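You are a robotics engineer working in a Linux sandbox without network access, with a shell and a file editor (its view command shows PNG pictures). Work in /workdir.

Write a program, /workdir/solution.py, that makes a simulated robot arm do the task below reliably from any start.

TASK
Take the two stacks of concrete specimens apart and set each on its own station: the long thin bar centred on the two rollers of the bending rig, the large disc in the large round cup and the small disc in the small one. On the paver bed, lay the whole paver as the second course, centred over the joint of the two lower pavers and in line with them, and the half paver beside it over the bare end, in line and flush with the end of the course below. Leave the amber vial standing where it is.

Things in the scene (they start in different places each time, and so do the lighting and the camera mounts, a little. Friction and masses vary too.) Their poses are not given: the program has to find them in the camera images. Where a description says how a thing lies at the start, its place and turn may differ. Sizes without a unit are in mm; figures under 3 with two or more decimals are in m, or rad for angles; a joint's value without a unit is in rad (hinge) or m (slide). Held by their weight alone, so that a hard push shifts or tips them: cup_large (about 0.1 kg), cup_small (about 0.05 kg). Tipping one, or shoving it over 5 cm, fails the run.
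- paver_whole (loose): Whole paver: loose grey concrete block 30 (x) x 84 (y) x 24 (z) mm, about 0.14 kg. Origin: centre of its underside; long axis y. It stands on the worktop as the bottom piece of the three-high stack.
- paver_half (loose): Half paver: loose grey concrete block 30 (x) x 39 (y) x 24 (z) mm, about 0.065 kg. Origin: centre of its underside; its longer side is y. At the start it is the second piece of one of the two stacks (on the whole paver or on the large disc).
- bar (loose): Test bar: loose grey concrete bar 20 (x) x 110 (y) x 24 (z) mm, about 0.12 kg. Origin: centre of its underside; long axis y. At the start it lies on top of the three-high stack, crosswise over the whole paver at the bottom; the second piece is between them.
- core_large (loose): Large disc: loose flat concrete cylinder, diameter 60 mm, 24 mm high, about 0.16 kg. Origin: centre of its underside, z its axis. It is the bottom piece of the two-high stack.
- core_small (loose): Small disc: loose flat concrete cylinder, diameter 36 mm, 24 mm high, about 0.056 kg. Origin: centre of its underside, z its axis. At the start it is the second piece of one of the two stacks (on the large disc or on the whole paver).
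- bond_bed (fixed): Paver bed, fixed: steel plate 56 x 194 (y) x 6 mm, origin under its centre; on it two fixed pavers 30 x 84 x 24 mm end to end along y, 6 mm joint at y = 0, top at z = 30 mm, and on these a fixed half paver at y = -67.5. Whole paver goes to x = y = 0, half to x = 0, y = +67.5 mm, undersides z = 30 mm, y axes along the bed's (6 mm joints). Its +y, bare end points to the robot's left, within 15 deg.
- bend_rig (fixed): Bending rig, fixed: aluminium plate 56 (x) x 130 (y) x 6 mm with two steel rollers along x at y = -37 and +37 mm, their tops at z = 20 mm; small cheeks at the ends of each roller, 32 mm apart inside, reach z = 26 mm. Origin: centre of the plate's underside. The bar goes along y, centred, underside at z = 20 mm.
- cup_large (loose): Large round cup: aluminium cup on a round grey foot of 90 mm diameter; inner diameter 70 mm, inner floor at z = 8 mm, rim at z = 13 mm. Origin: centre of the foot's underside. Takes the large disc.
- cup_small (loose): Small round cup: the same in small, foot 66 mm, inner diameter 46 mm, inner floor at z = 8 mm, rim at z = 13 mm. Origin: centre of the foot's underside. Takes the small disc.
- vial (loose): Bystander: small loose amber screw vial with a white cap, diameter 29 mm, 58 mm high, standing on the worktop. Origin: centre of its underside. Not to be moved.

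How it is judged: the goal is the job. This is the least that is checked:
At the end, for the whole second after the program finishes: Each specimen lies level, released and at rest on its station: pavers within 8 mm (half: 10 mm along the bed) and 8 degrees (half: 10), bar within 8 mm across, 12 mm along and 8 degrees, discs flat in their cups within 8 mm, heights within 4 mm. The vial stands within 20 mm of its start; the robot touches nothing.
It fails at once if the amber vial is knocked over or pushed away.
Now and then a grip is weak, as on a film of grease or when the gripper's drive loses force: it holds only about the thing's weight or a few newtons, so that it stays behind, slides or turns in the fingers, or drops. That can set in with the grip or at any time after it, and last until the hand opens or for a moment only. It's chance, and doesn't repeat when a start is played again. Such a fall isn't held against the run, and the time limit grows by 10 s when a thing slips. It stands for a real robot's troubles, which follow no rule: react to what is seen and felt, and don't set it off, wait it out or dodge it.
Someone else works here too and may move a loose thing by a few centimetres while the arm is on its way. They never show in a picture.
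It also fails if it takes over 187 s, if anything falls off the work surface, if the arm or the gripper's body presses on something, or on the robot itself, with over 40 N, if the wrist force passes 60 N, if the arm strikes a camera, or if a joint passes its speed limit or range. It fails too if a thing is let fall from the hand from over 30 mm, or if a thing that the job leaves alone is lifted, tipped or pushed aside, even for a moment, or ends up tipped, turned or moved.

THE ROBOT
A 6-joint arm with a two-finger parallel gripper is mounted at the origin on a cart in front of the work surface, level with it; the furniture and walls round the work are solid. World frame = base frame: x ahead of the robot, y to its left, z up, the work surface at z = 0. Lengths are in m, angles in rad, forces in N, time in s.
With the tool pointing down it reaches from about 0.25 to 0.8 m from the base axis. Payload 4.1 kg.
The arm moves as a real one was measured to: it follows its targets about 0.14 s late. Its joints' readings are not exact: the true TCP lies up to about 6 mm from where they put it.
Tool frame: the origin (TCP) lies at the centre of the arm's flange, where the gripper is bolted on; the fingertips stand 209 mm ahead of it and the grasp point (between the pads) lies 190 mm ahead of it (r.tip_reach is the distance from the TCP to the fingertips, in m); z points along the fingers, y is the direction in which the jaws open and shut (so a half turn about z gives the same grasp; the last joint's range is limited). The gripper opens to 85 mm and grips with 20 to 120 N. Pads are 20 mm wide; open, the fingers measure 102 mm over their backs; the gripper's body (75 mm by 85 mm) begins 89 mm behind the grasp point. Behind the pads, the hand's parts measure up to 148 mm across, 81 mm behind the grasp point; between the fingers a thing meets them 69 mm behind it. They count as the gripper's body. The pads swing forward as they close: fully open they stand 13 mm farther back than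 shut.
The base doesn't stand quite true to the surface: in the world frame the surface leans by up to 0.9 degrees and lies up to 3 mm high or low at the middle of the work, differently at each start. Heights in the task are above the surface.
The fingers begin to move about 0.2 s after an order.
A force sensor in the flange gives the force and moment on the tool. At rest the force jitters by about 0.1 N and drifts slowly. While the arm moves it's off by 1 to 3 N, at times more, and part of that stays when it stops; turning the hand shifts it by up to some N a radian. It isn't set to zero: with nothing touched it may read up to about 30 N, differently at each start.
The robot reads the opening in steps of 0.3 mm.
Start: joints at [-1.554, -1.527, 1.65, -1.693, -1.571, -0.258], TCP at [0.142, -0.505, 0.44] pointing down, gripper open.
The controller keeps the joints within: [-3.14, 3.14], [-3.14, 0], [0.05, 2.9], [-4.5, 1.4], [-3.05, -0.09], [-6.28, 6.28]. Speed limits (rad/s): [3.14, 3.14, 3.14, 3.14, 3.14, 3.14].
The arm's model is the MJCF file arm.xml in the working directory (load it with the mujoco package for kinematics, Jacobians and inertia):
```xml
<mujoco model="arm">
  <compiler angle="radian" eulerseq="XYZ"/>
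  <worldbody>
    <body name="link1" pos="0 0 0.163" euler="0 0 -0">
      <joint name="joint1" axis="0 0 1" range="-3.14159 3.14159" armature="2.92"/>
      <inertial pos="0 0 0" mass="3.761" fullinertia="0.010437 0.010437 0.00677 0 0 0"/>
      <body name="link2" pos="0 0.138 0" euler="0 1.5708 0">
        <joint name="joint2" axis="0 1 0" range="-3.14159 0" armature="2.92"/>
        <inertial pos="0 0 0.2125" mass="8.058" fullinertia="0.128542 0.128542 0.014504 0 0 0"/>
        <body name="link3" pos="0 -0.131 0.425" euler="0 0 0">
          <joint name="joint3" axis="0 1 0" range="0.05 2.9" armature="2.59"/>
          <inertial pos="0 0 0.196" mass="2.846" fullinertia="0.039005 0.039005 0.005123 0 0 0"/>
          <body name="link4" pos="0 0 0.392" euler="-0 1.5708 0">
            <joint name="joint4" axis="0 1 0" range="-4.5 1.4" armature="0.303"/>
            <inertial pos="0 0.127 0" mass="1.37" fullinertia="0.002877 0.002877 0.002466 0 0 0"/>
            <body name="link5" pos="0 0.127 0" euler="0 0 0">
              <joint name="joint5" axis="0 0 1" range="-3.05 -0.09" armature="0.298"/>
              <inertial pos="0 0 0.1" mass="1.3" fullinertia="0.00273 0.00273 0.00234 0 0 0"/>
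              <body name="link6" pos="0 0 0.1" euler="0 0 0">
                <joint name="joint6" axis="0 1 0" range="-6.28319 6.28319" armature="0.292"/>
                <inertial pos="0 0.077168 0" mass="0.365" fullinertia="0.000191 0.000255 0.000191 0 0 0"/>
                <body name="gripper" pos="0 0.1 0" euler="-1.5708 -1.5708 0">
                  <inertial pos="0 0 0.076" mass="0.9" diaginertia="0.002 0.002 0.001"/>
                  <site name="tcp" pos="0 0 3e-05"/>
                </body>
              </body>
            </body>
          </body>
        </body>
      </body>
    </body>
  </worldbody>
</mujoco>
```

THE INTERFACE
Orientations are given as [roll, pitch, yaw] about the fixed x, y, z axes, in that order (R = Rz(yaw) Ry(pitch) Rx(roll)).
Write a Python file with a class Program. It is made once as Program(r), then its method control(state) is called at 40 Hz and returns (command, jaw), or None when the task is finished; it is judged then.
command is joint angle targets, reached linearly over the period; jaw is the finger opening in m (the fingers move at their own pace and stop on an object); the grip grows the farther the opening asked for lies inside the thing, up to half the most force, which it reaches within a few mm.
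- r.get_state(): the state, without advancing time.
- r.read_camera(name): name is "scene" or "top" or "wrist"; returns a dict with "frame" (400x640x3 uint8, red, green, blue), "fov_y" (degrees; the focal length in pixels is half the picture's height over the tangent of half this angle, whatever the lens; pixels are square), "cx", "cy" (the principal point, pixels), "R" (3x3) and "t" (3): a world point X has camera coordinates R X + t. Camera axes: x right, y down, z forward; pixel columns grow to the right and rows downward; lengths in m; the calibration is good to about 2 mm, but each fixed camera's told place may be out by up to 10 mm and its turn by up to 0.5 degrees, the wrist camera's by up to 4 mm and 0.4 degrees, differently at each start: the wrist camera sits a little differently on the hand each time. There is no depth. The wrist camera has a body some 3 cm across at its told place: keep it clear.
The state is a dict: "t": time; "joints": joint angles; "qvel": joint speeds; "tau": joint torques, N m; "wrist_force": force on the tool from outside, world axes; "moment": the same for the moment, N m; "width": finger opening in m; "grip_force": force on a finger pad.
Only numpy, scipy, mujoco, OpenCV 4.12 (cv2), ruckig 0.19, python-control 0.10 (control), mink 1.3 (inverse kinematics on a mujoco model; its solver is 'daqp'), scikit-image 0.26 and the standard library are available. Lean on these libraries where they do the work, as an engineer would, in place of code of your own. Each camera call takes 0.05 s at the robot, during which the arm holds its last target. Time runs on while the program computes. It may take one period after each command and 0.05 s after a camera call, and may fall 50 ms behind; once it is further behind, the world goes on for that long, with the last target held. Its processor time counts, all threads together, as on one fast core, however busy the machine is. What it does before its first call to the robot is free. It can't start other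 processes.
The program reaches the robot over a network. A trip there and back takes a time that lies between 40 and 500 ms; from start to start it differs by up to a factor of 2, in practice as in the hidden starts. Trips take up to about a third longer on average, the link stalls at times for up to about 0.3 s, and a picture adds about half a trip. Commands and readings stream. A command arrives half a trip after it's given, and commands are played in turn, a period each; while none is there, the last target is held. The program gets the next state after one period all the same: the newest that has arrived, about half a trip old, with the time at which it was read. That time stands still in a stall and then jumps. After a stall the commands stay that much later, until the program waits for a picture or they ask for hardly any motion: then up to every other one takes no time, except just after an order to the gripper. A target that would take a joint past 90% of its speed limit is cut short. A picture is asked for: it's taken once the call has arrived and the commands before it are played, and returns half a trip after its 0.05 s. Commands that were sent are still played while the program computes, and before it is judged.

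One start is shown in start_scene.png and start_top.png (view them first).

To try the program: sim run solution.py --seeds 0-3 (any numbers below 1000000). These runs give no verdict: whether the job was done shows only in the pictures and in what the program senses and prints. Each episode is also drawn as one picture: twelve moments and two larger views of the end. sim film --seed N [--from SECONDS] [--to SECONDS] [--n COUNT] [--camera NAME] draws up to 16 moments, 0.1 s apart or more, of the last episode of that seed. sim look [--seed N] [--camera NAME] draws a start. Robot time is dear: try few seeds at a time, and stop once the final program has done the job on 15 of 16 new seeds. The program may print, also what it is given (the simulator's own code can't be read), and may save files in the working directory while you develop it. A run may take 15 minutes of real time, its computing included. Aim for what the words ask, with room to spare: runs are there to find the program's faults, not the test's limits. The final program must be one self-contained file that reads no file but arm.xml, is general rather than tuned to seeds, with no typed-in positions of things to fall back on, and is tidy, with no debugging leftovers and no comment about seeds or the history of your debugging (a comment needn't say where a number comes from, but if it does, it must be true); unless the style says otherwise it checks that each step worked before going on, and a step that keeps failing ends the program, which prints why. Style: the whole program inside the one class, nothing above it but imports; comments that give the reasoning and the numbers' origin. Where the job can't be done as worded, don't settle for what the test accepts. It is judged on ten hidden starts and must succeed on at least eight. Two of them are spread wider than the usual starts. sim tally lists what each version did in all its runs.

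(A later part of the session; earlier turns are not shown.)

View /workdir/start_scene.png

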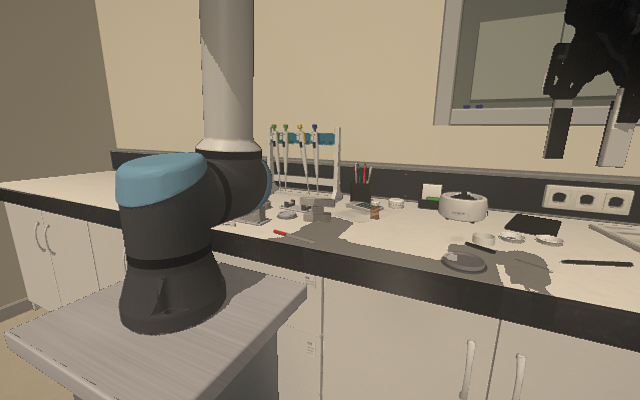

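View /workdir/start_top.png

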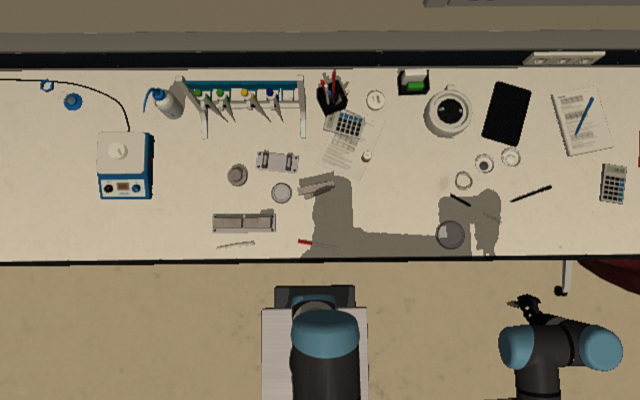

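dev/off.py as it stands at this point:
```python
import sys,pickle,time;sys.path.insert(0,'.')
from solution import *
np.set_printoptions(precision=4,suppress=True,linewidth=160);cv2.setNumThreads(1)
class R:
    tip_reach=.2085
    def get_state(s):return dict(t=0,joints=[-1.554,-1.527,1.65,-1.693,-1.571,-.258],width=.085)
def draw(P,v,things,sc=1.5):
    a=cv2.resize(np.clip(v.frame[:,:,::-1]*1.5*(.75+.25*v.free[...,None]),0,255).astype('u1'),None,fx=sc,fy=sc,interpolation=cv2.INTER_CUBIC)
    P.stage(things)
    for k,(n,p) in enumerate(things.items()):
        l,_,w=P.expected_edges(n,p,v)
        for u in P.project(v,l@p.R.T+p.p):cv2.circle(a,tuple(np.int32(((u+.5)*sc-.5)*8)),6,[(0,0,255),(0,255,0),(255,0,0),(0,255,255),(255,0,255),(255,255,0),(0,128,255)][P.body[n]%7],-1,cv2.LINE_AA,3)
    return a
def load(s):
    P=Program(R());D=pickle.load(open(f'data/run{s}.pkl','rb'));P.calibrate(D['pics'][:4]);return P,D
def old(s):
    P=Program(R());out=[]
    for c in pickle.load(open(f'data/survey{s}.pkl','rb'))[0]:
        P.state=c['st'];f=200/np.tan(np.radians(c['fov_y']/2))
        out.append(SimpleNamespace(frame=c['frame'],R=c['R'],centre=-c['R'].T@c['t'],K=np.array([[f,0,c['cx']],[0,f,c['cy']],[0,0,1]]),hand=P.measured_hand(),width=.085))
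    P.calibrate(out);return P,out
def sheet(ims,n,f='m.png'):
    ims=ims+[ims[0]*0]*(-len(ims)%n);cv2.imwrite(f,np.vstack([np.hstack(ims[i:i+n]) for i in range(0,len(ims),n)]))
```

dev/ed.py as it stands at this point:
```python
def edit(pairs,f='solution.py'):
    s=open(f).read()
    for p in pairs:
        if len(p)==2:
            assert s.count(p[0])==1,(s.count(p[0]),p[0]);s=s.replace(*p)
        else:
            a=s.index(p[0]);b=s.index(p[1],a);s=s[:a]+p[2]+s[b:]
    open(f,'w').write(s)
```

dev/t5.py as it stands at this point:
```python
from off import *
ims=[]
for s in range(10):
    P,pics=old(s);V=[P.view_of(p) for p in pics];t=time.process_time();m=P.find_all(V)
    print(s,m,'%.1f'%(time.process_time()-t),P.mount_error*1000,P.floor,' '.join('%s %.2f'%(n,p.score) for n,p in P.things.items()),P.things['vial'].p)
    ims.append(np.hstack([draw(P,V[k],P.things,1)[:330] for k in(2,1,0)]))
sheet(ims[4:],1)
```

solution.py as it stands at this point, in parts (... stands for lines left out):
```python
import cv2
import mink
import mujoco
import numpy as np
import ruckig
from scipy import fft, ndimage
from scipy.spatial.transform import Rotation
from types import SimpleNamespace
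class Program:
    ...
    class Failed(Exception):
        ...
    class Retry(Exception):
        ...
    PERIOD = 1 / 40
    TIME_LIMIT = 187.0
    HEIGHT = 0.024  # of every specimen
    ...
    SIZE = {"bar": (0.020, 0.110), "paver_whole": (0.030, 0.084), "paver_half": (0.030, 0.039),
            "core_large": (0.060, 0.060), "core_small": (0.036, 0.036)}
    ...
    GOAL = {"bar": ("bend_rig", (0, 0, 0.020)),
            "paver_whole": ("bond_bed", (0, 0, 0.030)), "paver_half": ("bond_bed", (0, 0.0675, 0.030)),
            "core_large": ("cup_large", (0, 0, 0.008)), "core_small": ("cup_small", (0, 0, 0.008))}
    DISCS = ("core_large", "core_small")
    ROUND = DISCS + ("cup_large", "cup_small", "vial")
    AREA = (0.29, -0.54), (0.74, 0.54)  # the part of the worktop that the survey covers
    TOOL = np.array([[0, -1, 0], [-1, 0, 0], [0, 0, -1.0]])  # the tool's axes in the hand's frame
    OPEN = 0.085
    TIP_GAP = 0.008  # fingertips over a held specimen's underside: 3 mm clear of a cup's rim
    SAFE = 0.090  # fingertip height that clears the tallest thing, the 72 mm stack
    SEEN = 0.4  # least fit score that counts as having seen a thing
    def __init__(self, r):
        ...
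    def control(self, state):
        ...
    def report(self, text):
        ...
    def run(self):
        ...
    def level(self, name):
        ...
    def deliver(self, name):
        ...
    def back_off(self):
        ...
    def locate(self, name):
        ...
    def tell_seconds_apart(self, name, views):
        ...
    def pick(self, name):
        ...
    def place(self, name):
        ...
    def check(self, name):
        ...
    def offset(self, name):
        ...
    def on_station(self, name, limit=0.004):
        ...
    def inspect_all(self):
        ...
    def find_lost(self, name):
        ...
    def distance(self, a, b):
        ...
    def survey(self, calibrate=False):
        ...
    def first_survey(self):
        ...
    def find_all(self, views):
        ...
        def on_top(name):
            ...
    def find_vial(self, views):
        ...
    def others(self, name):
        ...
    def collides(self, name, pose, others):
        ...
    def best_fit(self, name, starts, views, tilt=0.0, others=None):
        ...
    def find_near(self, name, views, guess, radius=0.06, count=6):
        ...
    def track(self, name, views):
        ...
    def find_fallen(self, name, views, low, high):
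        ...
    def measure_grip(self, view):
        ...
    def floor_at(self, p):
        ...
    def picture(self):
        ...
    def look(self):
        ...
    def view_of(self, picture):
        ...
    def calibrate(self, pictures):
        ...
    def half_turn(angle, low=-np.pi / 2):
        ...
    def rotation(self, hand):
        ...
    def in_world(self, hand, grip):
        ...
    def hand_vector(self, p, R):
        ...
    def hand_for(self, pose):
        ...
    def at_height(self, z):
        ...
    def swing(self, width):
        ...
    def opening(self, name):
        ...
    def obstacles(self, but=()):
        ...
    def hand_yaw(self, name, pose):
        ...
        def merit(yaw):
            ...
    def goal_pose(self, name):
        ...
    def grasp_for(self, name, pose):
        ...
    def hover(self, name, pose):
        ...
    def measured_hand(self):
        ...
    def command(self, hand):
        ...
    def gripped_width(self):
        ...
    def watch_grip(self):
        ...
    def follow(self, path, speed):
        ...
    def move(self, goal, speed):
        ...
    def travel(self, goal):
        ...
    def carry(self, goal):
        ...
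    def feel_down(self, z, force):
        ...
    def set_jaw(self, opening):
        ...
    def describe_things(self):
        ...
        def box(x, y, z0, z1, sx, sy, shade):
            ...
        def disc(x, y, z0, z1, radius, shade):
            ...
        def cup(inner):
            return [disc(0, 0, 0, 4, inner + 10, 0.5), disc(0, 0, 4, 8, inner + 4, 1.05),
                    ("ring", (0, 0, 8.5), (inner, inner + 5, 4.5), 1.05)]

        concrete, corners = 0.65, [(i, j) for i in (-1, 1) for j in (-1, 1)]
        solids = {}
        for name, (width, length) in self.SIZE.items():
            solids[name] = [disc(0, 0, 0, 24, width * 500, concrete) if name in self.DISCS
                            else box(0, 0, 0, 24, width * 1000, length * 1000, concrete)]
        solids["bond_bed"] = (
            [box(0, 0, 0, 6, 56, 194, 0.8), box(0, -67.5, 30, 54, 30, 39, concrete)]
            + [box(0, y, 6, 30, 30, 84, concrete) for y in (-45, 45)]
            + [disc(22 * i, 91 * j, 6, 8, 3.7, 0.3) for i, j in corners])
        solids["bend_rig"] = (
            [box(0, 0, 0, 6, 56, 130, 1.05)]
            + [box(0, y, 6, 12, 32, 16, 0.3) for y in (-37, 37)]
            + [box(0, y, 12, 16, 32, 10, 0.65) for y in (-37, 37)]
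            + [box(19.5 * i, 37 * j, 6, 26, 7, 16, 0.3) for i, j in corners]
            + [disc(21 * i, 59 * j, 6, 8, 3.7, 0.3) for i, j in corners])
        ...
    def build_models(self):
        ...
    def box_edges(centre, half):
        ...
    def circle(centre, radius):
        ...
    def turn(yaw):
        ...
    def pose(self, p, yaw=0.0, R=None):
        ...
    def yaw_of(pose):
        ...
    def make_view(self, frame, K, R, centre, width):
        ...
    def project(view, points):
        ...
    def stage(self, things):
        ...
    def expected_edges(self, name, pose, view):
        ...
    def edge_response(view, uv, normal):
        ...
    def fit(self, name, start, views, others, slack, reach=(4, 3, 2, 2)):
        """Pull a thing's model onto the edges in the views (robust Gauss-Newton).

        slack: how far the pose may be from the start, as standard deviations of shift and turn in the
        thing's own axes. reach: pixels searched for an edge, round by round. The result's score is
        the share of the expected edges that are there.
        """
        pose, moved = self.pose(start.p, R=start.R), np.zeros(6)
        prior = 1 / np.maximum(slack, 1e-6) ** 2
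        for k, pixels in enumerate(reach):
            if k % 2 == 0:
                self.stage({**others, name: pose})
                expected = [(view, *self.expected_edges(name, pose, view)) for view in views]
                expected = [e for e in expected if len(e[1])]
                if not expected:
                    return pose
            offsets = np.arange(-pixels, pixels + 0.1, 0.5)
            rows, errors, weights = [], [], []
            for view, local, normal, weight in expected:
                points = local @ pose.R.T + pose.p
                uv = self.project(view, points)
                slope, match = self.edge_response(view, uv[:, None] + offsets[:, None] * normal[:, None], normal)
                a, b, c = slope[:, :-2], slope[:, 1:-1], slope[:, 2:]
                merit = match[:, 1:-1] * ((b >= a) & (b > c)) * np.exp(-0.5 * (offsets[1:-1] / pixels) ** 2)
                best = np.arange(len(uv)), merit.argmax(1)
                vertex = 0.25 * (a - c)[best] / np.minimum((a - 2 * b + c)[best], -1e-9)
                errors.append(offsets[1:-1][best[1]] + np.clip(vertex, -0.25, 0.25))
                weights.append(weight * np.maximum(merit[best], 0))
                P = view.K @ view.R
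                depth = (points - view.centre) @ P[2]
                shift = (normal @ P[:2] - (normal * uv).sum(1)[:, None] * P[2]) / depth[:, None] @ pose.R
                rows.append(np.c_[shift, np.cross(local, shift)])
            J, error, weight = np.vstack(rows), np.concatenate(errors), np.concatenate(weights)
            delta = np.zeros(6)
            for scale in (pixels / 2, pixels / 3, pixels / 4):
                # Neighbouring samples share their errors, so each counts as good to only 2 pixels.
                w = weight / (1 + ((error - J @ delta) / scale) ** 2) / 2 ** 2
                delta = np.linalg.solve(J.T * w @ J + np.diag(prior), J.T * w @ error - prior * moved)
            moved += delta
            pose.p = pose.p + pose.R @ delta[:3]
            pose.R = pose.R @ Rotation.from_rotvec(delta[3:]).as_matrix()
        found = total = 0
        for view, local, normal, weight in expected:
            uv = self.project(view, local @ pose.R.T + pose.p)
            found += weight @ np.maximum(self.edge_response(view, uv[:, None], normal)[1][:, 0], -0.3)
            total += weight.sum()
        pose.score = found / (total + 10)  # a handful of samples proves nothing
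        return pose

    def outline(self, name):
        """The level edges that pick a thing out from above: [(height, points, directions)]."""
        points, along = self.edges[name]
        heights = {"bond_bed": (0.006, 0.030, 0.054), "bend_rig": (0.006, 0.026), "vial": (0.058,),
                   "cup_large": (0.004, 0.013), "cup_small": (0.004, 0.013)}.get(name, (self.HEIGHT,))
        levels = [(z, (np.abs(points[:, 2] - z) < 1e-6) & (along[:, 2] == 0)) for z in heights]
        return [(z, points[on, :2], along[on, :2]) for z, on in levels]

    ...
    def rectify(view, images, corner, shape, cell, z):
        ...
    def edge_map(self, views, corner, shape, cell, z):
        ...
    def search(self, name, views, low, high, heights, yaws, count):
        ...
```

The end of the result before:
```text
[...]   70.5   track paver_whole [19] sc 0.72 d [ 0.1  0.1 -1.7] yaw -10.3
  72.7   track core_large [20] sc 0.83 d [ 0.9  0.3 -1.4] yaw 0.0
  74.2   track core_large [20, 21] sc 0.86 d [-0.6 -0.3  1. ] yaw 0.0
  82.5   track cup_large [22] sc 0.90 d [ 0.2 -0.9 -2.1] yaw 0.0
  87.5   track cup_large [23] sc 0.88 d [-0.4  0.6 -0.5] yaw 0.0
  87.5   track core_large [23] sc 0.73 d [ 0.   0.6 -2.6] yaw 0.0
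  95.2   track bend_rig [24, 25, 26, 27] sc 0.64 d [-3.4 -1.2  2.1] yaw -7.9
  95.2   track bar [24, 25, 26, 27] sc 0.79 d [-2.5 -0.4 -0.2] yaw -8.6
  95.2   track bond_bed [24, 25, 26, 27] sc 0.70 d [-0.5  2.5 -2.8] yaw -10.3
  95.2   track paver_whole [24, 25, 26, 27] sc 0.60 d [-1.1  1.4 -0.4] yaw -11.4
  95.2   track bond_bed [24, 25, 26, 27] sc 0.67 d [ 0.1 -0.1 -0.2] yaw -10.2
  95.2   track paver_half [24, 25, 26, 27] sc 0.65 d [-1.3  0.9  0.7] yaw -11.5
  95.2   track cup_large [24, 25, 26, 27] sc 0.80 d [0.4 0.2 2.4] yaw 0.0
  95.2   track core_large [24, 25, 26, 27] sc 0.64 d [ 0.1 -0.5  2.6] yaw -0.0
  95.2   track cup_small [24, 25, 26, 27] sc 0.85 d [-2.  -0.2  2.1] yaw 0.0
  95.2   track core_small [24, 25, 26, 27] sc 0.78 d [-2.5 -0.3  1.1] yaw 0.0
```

```bash
cd /workdir; cat > dev/t6.py <<'E'
from off import *
ims=[]
for s,i in[(1,11),(1,17),(1,21),(2,10),(2,14),(3,14),(2,6),(3,6),(1,7)]:
    P,D=load(s);p=D['pics'][i];T=dict(p.things)
    if p.held:
        T.update({k:v for k,v in D['pics'][i+1].things.items() if k in T});T[p.held[0]]=P.in_world(p.hand,p.held[1])
    v=P.view_of(p);v.frame=np.clip(v.frame*(1.0+60/np.mean(v.frame[150:300,280:360])),0,255)/1.5;ims.append(draw(P,v,T,2)[120:680,340:960])
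sheet(ims,3)
for s in range(1,5):
    P,D=load(s);tr=D['trace'];F=np.array([x[0]['wrist_force'] for x in tr]);from scipy.ndimage import median_filter
    d=np.linalg.norm(F-median_filter(F,(161,1)),axis=1);o=[]
    for k in range(8):
        i=d.argmax();o.append('%.1f:%.0fN(jaw %.0f w %.0f)'%(tr[i][0]['t'],d[i],tr[i][2]*1e3,tr[i][0]['width']*1e3));d[max(0,i-40):i+40]=0
    print(s,*o)
E
python dev/t6.py
```

View /workdir/m.png

```text
1 90.9:31N(jaw 50 w 58) 56.0:23N(jaw 26 w 33) 72.6:22N(jaw 20 w 29) 34.3:19N(jaw 20 w 27) 80.6:18N(jaw 46 w 28) 24.4:17N(jaw 36 w 18) 97.4:15N(jaw 76 w 58) 42.4:15N(jaw 46 w 28)
2 85.6:24N(jaw 46 w 28) 66.3:22N(jaw 20 w 29) 78.5:20N(jaw 20 w 29) 40.5:19N(jaw 46 w 28) 49.7:18N(jaw 26 w 33) 23.8:17N(jaw 36 w 18) 33.5:17N(jaw 20 w 26) 95.2:16N(jaw 50 w 59)
3 77.5:45N(jaw 50 w 57) 62.1:32N(jaw 20 w 28) 30.4:31N(jaw 20 w 28) 45.9:27N(jaw 26 w 32) 68.7:20N(jaw 46 w 28) 37.2:19N(jaw 46 w 28) 17.4:19N(jaw 10 w 17) 86.5:16N(jaw 76 w 58)
4 78.4:40N(jaw 50 w 58) 68.5:25N(jaw 46 w 28) 32.0:23N(jaw 20 w 28) 38.2:23N(jaw 46 w 28) 62.2:22N(jaw 20 w 29) 23.0:21N(jaw 36 w 18) 85.3:21N(jaw 76 w 58) 53.0:19N(jaw 52 w 34)
```

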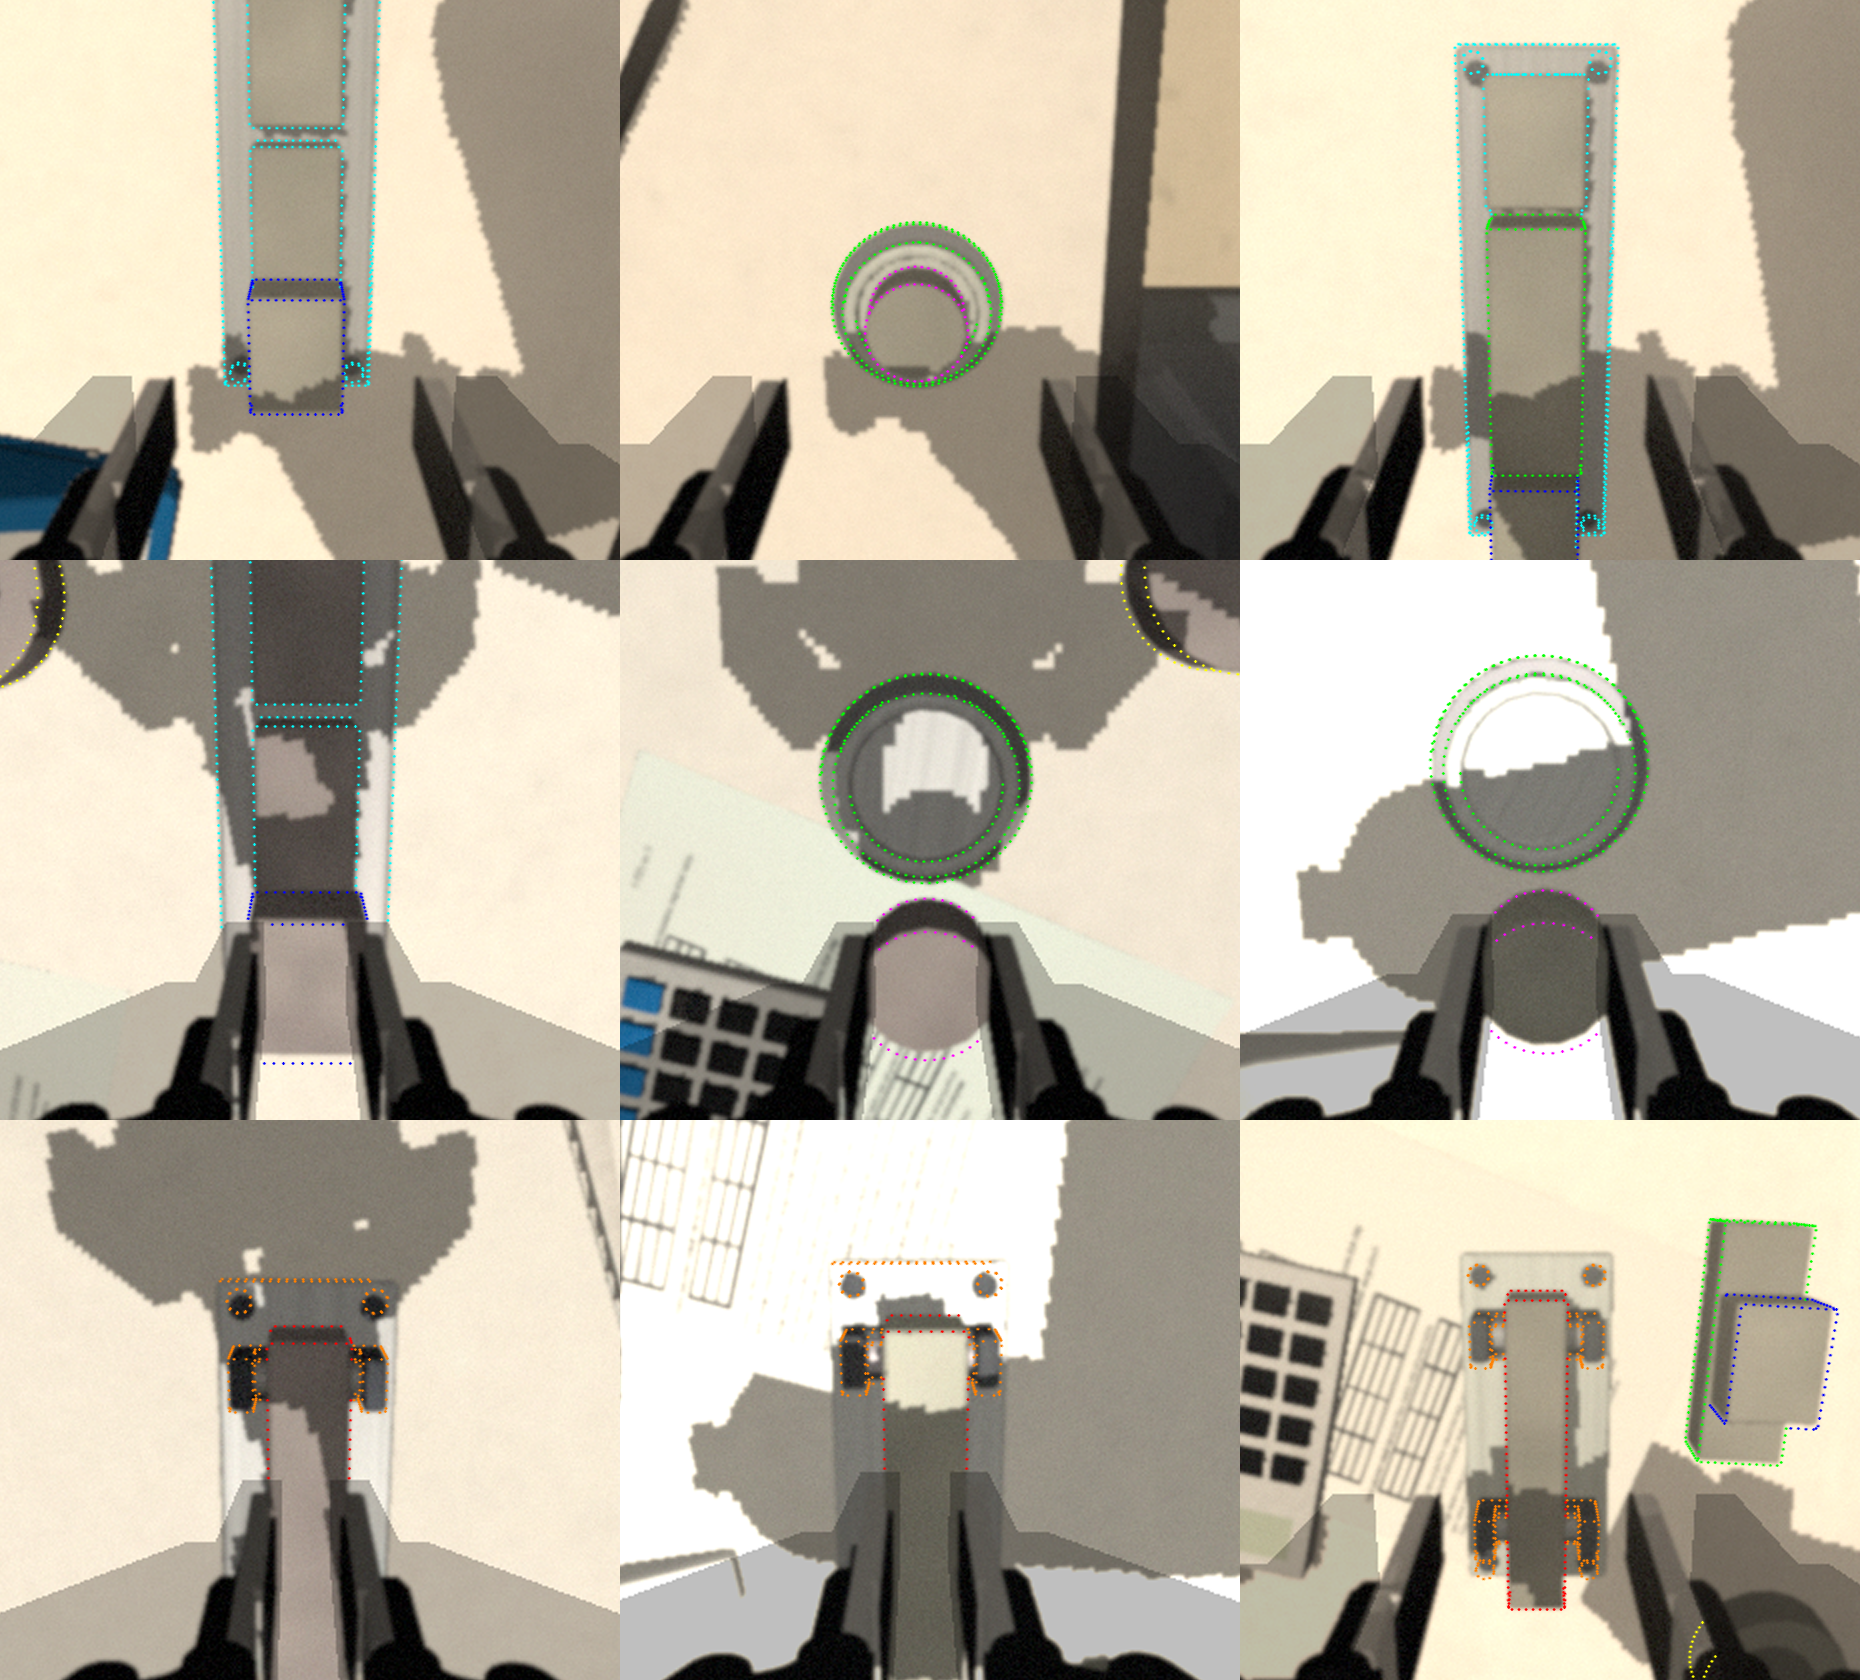

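```bash
cd /workdir; cat > dev/t7.py <<'E'
from off import *
import re
from multiprocessing import Pool
src=open('solution.py').read()
def cases(name):
    out=[]
    for s in range(5):
        P,D=load(s)
        for m in re.finditer(r'track %s \[(\d+)\]'%name,'\n'.join(D['notes'])):
            i=int(m[1]);p=D['pics'][i];T=dict(p.things);T[name]=D['pics'][i+1].things[name]
            if p.held:T[p.held[0]]=P.in_world(p.hand,p.held[1])
            out.append((P.view_of(p),T))
    return out
C={n:cases(n) for n in('bond_bed','bend_rig','cup_large','cup_small')}
def ev(a):
    name,old,new=a;assert old in src,old;g={};exec(src.replace(old,new),g);P=g['Program'](R());r=[]
    for v,T in C[name]:
        f=P.fit(name,T[name],[v],{k:x for k,x in T.items() if k!=name},[.005,.005,.004,0,0,.1],(3,3,2,2));r.append((f.score,1000*(f.p[2]-T[name].p[2])))
    return name,new,np.mean(r,0).round(3),np.min(r,0)[0].round(2)
J=[('bond_bed','22 * i, 91 * j, 6, 8, 3.7',f'{x} * i, {y} * j, 6, 8, {r}') for x,y,r in[(22,91,3.7),(22,90,3.7),(22,89,3.7),(22,88,3.7),(21,89,3.7),(21,90,3.7),(21,89,4),(21,90,4),(21,88,4),(20,89,4)]]
J+=[('bend_rig','21 * i, 59 * j, 6, 8, 3.7',f'{x} * i, {y} * j, 6, 8, {r}') for x,y,r in[(21,59,3.7),(21,58,3.7),(21,57,3.7),(21,58,4),(20,57,4),(20,58,4),(22,58,4)]]
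J+=[('bend_rig','19.5 * i, 37 * j, 6, 26, 7, 16',f'{16+w/2} * i, 37 * j, 6, 26, {w}, {l}') for w,l in[(6,16),(8,16),(7,14),(7,18),(8,14)]]
J+=[('bend_rig','12, 16, 32, 10, 0.65',f'12, {z}, 32, {w}, {s}') for z,w,s in[(16,12,.65),(16,8,.65),(18,10,.65),(16,10,.9)]]
for c in('cup_large','cup_small'):
    J+=[(c,'0, 0, 0, 4, inner + 10',f'0, 0, 0, {h}, inner + 10') for h in(2,3,4,5,6)]+[(c,'inner + 5, 4.5',f'inner + {h}, 4.5') for h in(4,4.5,5.5)]
for r in Pool(4).map(ev,J):print(*r)
E
python dev/t7.py
```

```text
bond_bed 22 * i, 91 * j, 6, 8, 3.7 [0.691 0.178] 0.55
bond_bed 22 * i, 90 * j, 6, 8, 3.7 [0.719 0.069] 0.59
bond_bed 22 * i, 89 * j, 6, 8, 3.7 [ 0.76  -0.021] 0.68
bond_bed 22 * i, 88 * j, 6, 8, 3.7 [ 0.781 -0.035] 0.72
bond_bed 21 * i, 89 * j, 6, 8, 3.7 [ 0.779 -0.11 ] 0.7
bond_bed 21 * i, 90 * j, 6, 8, 3.7 [ 0.734 -0.042] 0.61
bond_bed 21 * i, 89 * j, 6, 8, 4 [ 0.775 -0.065] 0.7
bond_bed 21 * i, 90 * j, 6, 8, 4 [ 0.726 -0.024] 0.6
bond_bed 21 * i, 88 * j, 6, 8, 4 [ 0.788 -0.016] 0.68
bond_bed 20 * i, 89 * j, 6, 8, 4 [0.764 0.117] 0.66
bend_rig 21 * i, 59 * j, 6, 8, 3.7 [ 0.587 -1.217] 0.47
bend_rig 21 * i, 58 * j, 6, 8, 3.7 [ 0.645 -1.354] 0.57
bend_rig 21 * i, 57 * j, 6, 8, 3.7 [ 0.646 -0.598] 0.55
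bend_rig 21 * i, 58 * j, 6, 8, 4 [ 0.655 -1.748] 0.6
bend_rig 20 * i, 57 * j, 6, 8, 4 [0.666 0.931] 0.58
bend_rig 20 * i, 58 * j, 6, 8, 4 [ 0.66  -0.523] 0.57
bend_rig 22 * i, 58 * j, 6, 8, 4 [ 0.559 -0.178] 0.46
bend_rig 19.0 * i, 37 * j, 6, 26, 6, 16 [0.565 1.414] 0.42
bend_rig 20.0 * i, 37 * j, 6, 26, 8, 16 [ 0.568 -2.277] 0.44
bend_rig 19.5 * i, 37 * j, 6, 26, 7, 14 [ 0.594 -1.2  ] 0.47
bend_rig 19.5 * i, 37 * j, 6, 26, 7, 18 [ 0.567 -1.779] 0.44
bend_rig 20.0 * i, 37 * j, 6, 26, 8, 14 [ 0.572 -2.465] 0.45
bend_rig 12, 16, 32, 12, 0.65 [ 0.575 -1.207] 0.44
bend_rig 12, 16, 32, 8, 0.65 [ 0.593 -0.749] 0.46
bend_rig 12, 18, 32, 10, 0.65 [ 0.602 -1.233] 0.47
bend_rig 12, 16, 32, 10, 0.9 [ 0.588 -1.198] 0.48
cup_large 0, 0, 0, 2, inner + 10 [0.816 1.967] 0.74
cup_large 0, 0, 0, 3, inner + 10 [0.845 1.008] 0.74
cup_large 0, 0, 0, 4, inner + 10 [0.816 0.021] 0.71
cup_large 0, 0, 0, 5, inner + 10 [ 0.782 -0.865] 0.67
cup_large 0, 0, 0, 6, inner + 10 [ 0.755 -1.59 ] 0.67
cup_large inner + 4, 4.5 [0.868 2.155] 0.82
cup_large inner + 4.5, 4.5 [0.86  0.783] 0.82
cup_large inner + 5.5, 4.5 [0.76  0.136] 0.58
cup_small 0, 0, 0, 2, inner + 10 [0.813 1.652] 0.67
cup_small 0, 0, 0, 3, inner + 10 [0.829 0.867] 0.64
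cup_small 0, 0, 0, 4, inner + 10 [ 0.793 -0.195] 0.62
cup_small 0, 0, 0, 5, inner + 10 [ 0.771 -1.145] 0.6
cup_small 0, 0, 0, 6, inner + 10 [ 0.746 -1.797] 0.65
cup_small inner + 4, 4.5 [0.839 1.947] 0.74
cup_small inner + 4.5, 4.5 [0.841 0.713] 0.76
cup_small inner + 5.5, 4.5 [ 0.726 -0.149] 0.55
```

```bash
cd /workdir; cat > dev/e4.py <<'EOF'
from ed import edit
edit([
("22 * i, 91 * j, 6, 8, 3.7","21 * i, 88.5 * j, 6, 8, 4"),("21 * i, 59 * j, 6, 8, 3.7","20.5 * i, 57.5 * j, 6, 8, 4"),
("6, 26, 7, 16","6, 26, 7, 14"),("6, 12, 32, 16, 0.3","6, 12, 32, 14, 0.3"),("12, 16, 32, 10, 0.65","12, 18, 32, 9, 0.65"),
("disc(0, 0, 0, 4, inner + 10, 0.5), disc(0, 0, 4, 8, inner + 4, 1.05)","disc(0, 0, 0, 3.5, inner + 10, 0.5), disc(0, 0, 3.5, 8, inner + 4, 1.05)"),
('(0, 0, 8.5), (inner, inner + 5, 4.5)','(0, 0, 8.25), (inner, inner + 4.5, 4.75)'),
('"cup_large": (0.004, 0.013), "cup_small": (0.004, 0.013)','"cup_large": (0.0035, 0.013), "cup_small": (0.0035, 0.013)'),
("        found = total = 0\n","        return pose\n\n    def outline",'''        # The share is taken for each of the two main edge directions and then averaged. Otherwise
        # a bar's long sides would outvote its ends, and a shift along it would hardly show.
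        found, total = np.zeros((2, 2)), 4 * np.eye(2)  # a handful of samples proves nothing
        for view, local, normal, weight in expected:
            uv = self.project(view, local @ pose.R.T + pose.p)
            match = np.maximum(self.edge_response(view, uv[:, None], normal)[1][:, 0], -0.3)
            found += normal.T * (weight * match) @ normal
            total += normal.T * weight @ normal
        pose.score = np.trace(np.linalg.solve(total, found)) / 2
'''),
])
EOF
python dev/e4.py; cat > dev/t8.py <<'E'
# replay every recorded track() from a displaced guess
from off import *
import re
from multiprocessing import Pool
def one(s):
    P,D=load(s);rng=np.random.default_rng(s);out=[];P.done=set()
    for m in re.finditer(r'track (\w+) (\[[\d, ]+\]) sc (\S+)','\n'.join(D['notes'])):
        n,I=m[1],eval(m[2]);p=D['pics'][I[-1]];nx=D['pics'][I[-1]+1].things if I[-1]+1<len(D['pics']) else D['things']
        P.things={k:nx.get(k,x) for k,x in p.things.items()};P.held=p.held;P.hand=p.hand;P.floor=p.floor
        if n not in P.things or len(I)>2:continue
        V=[P.view_of(D['pics'][i]) for i in I];g=P.things[n];a=P.find_near(n,V,g,.005)
        bad=[]
        if n not in('bond_bed','bend_rig'):
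          for k in range(2):
            t=rng.uniform(0,7);g2=P.pose(g.p+[.025*np.cos(t),.025*np.sin(t),0],R=g.R);f=P.find_near(n,V,g2)
            if np.linalg.norm((f.p-a.p)[:2])>.002:bad.append('%s %.2f'%(((f.p-a.p)*1e3).round(),f.score))
        out.append((s,n,I,m[3],a.score,bad))
    return out
A=sum(Pool(4).map(one,eval(sys.argv[1])),[])
for r in A:
    if r[5] or r[4]<.5:print(r[:4],'%.2f'%r[4],r[5])
for n in set(r[1] for r in A):print(n,np.percentile([r[4] for r in A if r[1]==n],[0,10,50]).round(2))
print(len(A))
E
python dev/t8.py 'range(5)'; python dev/t5.py | cut -d']' -f1,4
```

```text
(0, 'paver_whole', [16, 17], '0.84') 0.19 ['[11.  3.  1.] 0.20', '[ 1. -4. -0.] 0.13']
(1, 'paver_half', [11], '0.60') 0.63 ['[-8. 45. -0.] 0.64']
(1, 'core_small', [17], '0.47') 0.54 ['[-2.  2.  0.] 0.25']
(2, 'paver_whole', [16, 17], '0.89') 0.18 ['[-6.  3.  0.] 0.25', '[-6.  3. -0.] 0.25']
core_small [0.54 0.55 0.74]
bond_bed [0.57 0.73 0.76]
cup_large [0.82 0.83 0.87]
paver_whole [0.18 0.45 0.8 ]
bar [0.52 0.63 0.75]
bend_rig [0.63 0.64 0.7 ]
core_large [0.56 0.62 0.78]
paver_half [0.57 0.6  0.73]
cup_small [0.78 0.8  0.86]
132
0 [] bond_bed 0.73 cup_large 0.83 cup_small 0.80 bend_rig 0.69 core_large 0.78 bar 0.68 paver_whole 0.74 paver_half 0.75 core_small 0.00 vial 0.51 [0.5994 0.2501 0.0106
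1 [] bond_bed 0.76 cup_large 0.85 cup_small 0.74 bend_rig 0.76 core_large 0.81 bar 0.78 paver_whole 0.68 core_small 0.83 paver_half 0.00 vial 0.57 [0.566  0.193  0.0039
2 [] bond_bed 0.73 cup_large 0.84 cup_small 0.90 bend_rig 0.69 core_large 0.79 bar 0.79 paver_whole 0.83 core_small 0.77 paver_half 0.00 vial 0.47 [0.4274 0.092  0.0013
3 [] bond_bed 0.75 cup_large 0.82 cup_small 0.87 bend_rig 0.81 core_large 0.85 bar 0.75 paver_whole 0.74 core_small 0.71 paver_half 0.00 vial 0.55 [ 0.589  -0.2201  0.0026
4 [] bond_bed 0.72 cup_large 0.80 cup_small 0.86 bend_rig 0.71 core_large 0.85 bar 0.64 paver_whole 0.72 paver_half 0.82 core_small 0.00 vial 0.51 [ 0.6503 -0.2075  0.0057
5 [] bond_bed 0.72 cup_large 0.83 cup_small 0.89 bend_rig 0.74 core_large 0.81 bar 0.86 paver_whole 0.65 core_small 0.80 paver_half 0.00 vial 0.00 [0.61  0.262 0.003
6 [] bond_bed 0.64 cup_large 0.83 cup_small 0.73 bend_rig 0.74 core_large 0.84 bar 0.58 paver_whole 0.68 paver_half 0.73 core_small 0.00 vial 0.45 [0.4773 0.0557 0.007 
7 [] bond_bed 0.73 cup_large 0.79 cup_small 0.78 bend_rig 0.71 core_large 0.75 bar 0.61 paver_whole 0.68 core_small 0.83 paver_half 0.00 vial 0.44 [ 0.4112 -0.3725  0.0022
8 [] bond_bed 0.78 cup_large 0.84 cup_small 0.77 bend_rig 0.80 core_large 0.88 bar 0.83 paver_whole 0.84 core_small 0.87 paver_half 0.00 vial 0.50 [ 0.5625 -0.2531  0.0048
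9 [] bond_bed 0.67 cup_large 0.85 cup_small 0.85 bend_rig 0.69 core_large 0.85 bar 0.84 paver_whole 0.68 core_small 0.86 paver_half 0.00 vial 0.46 [ 0.4863 -0.3035  0.0054
```

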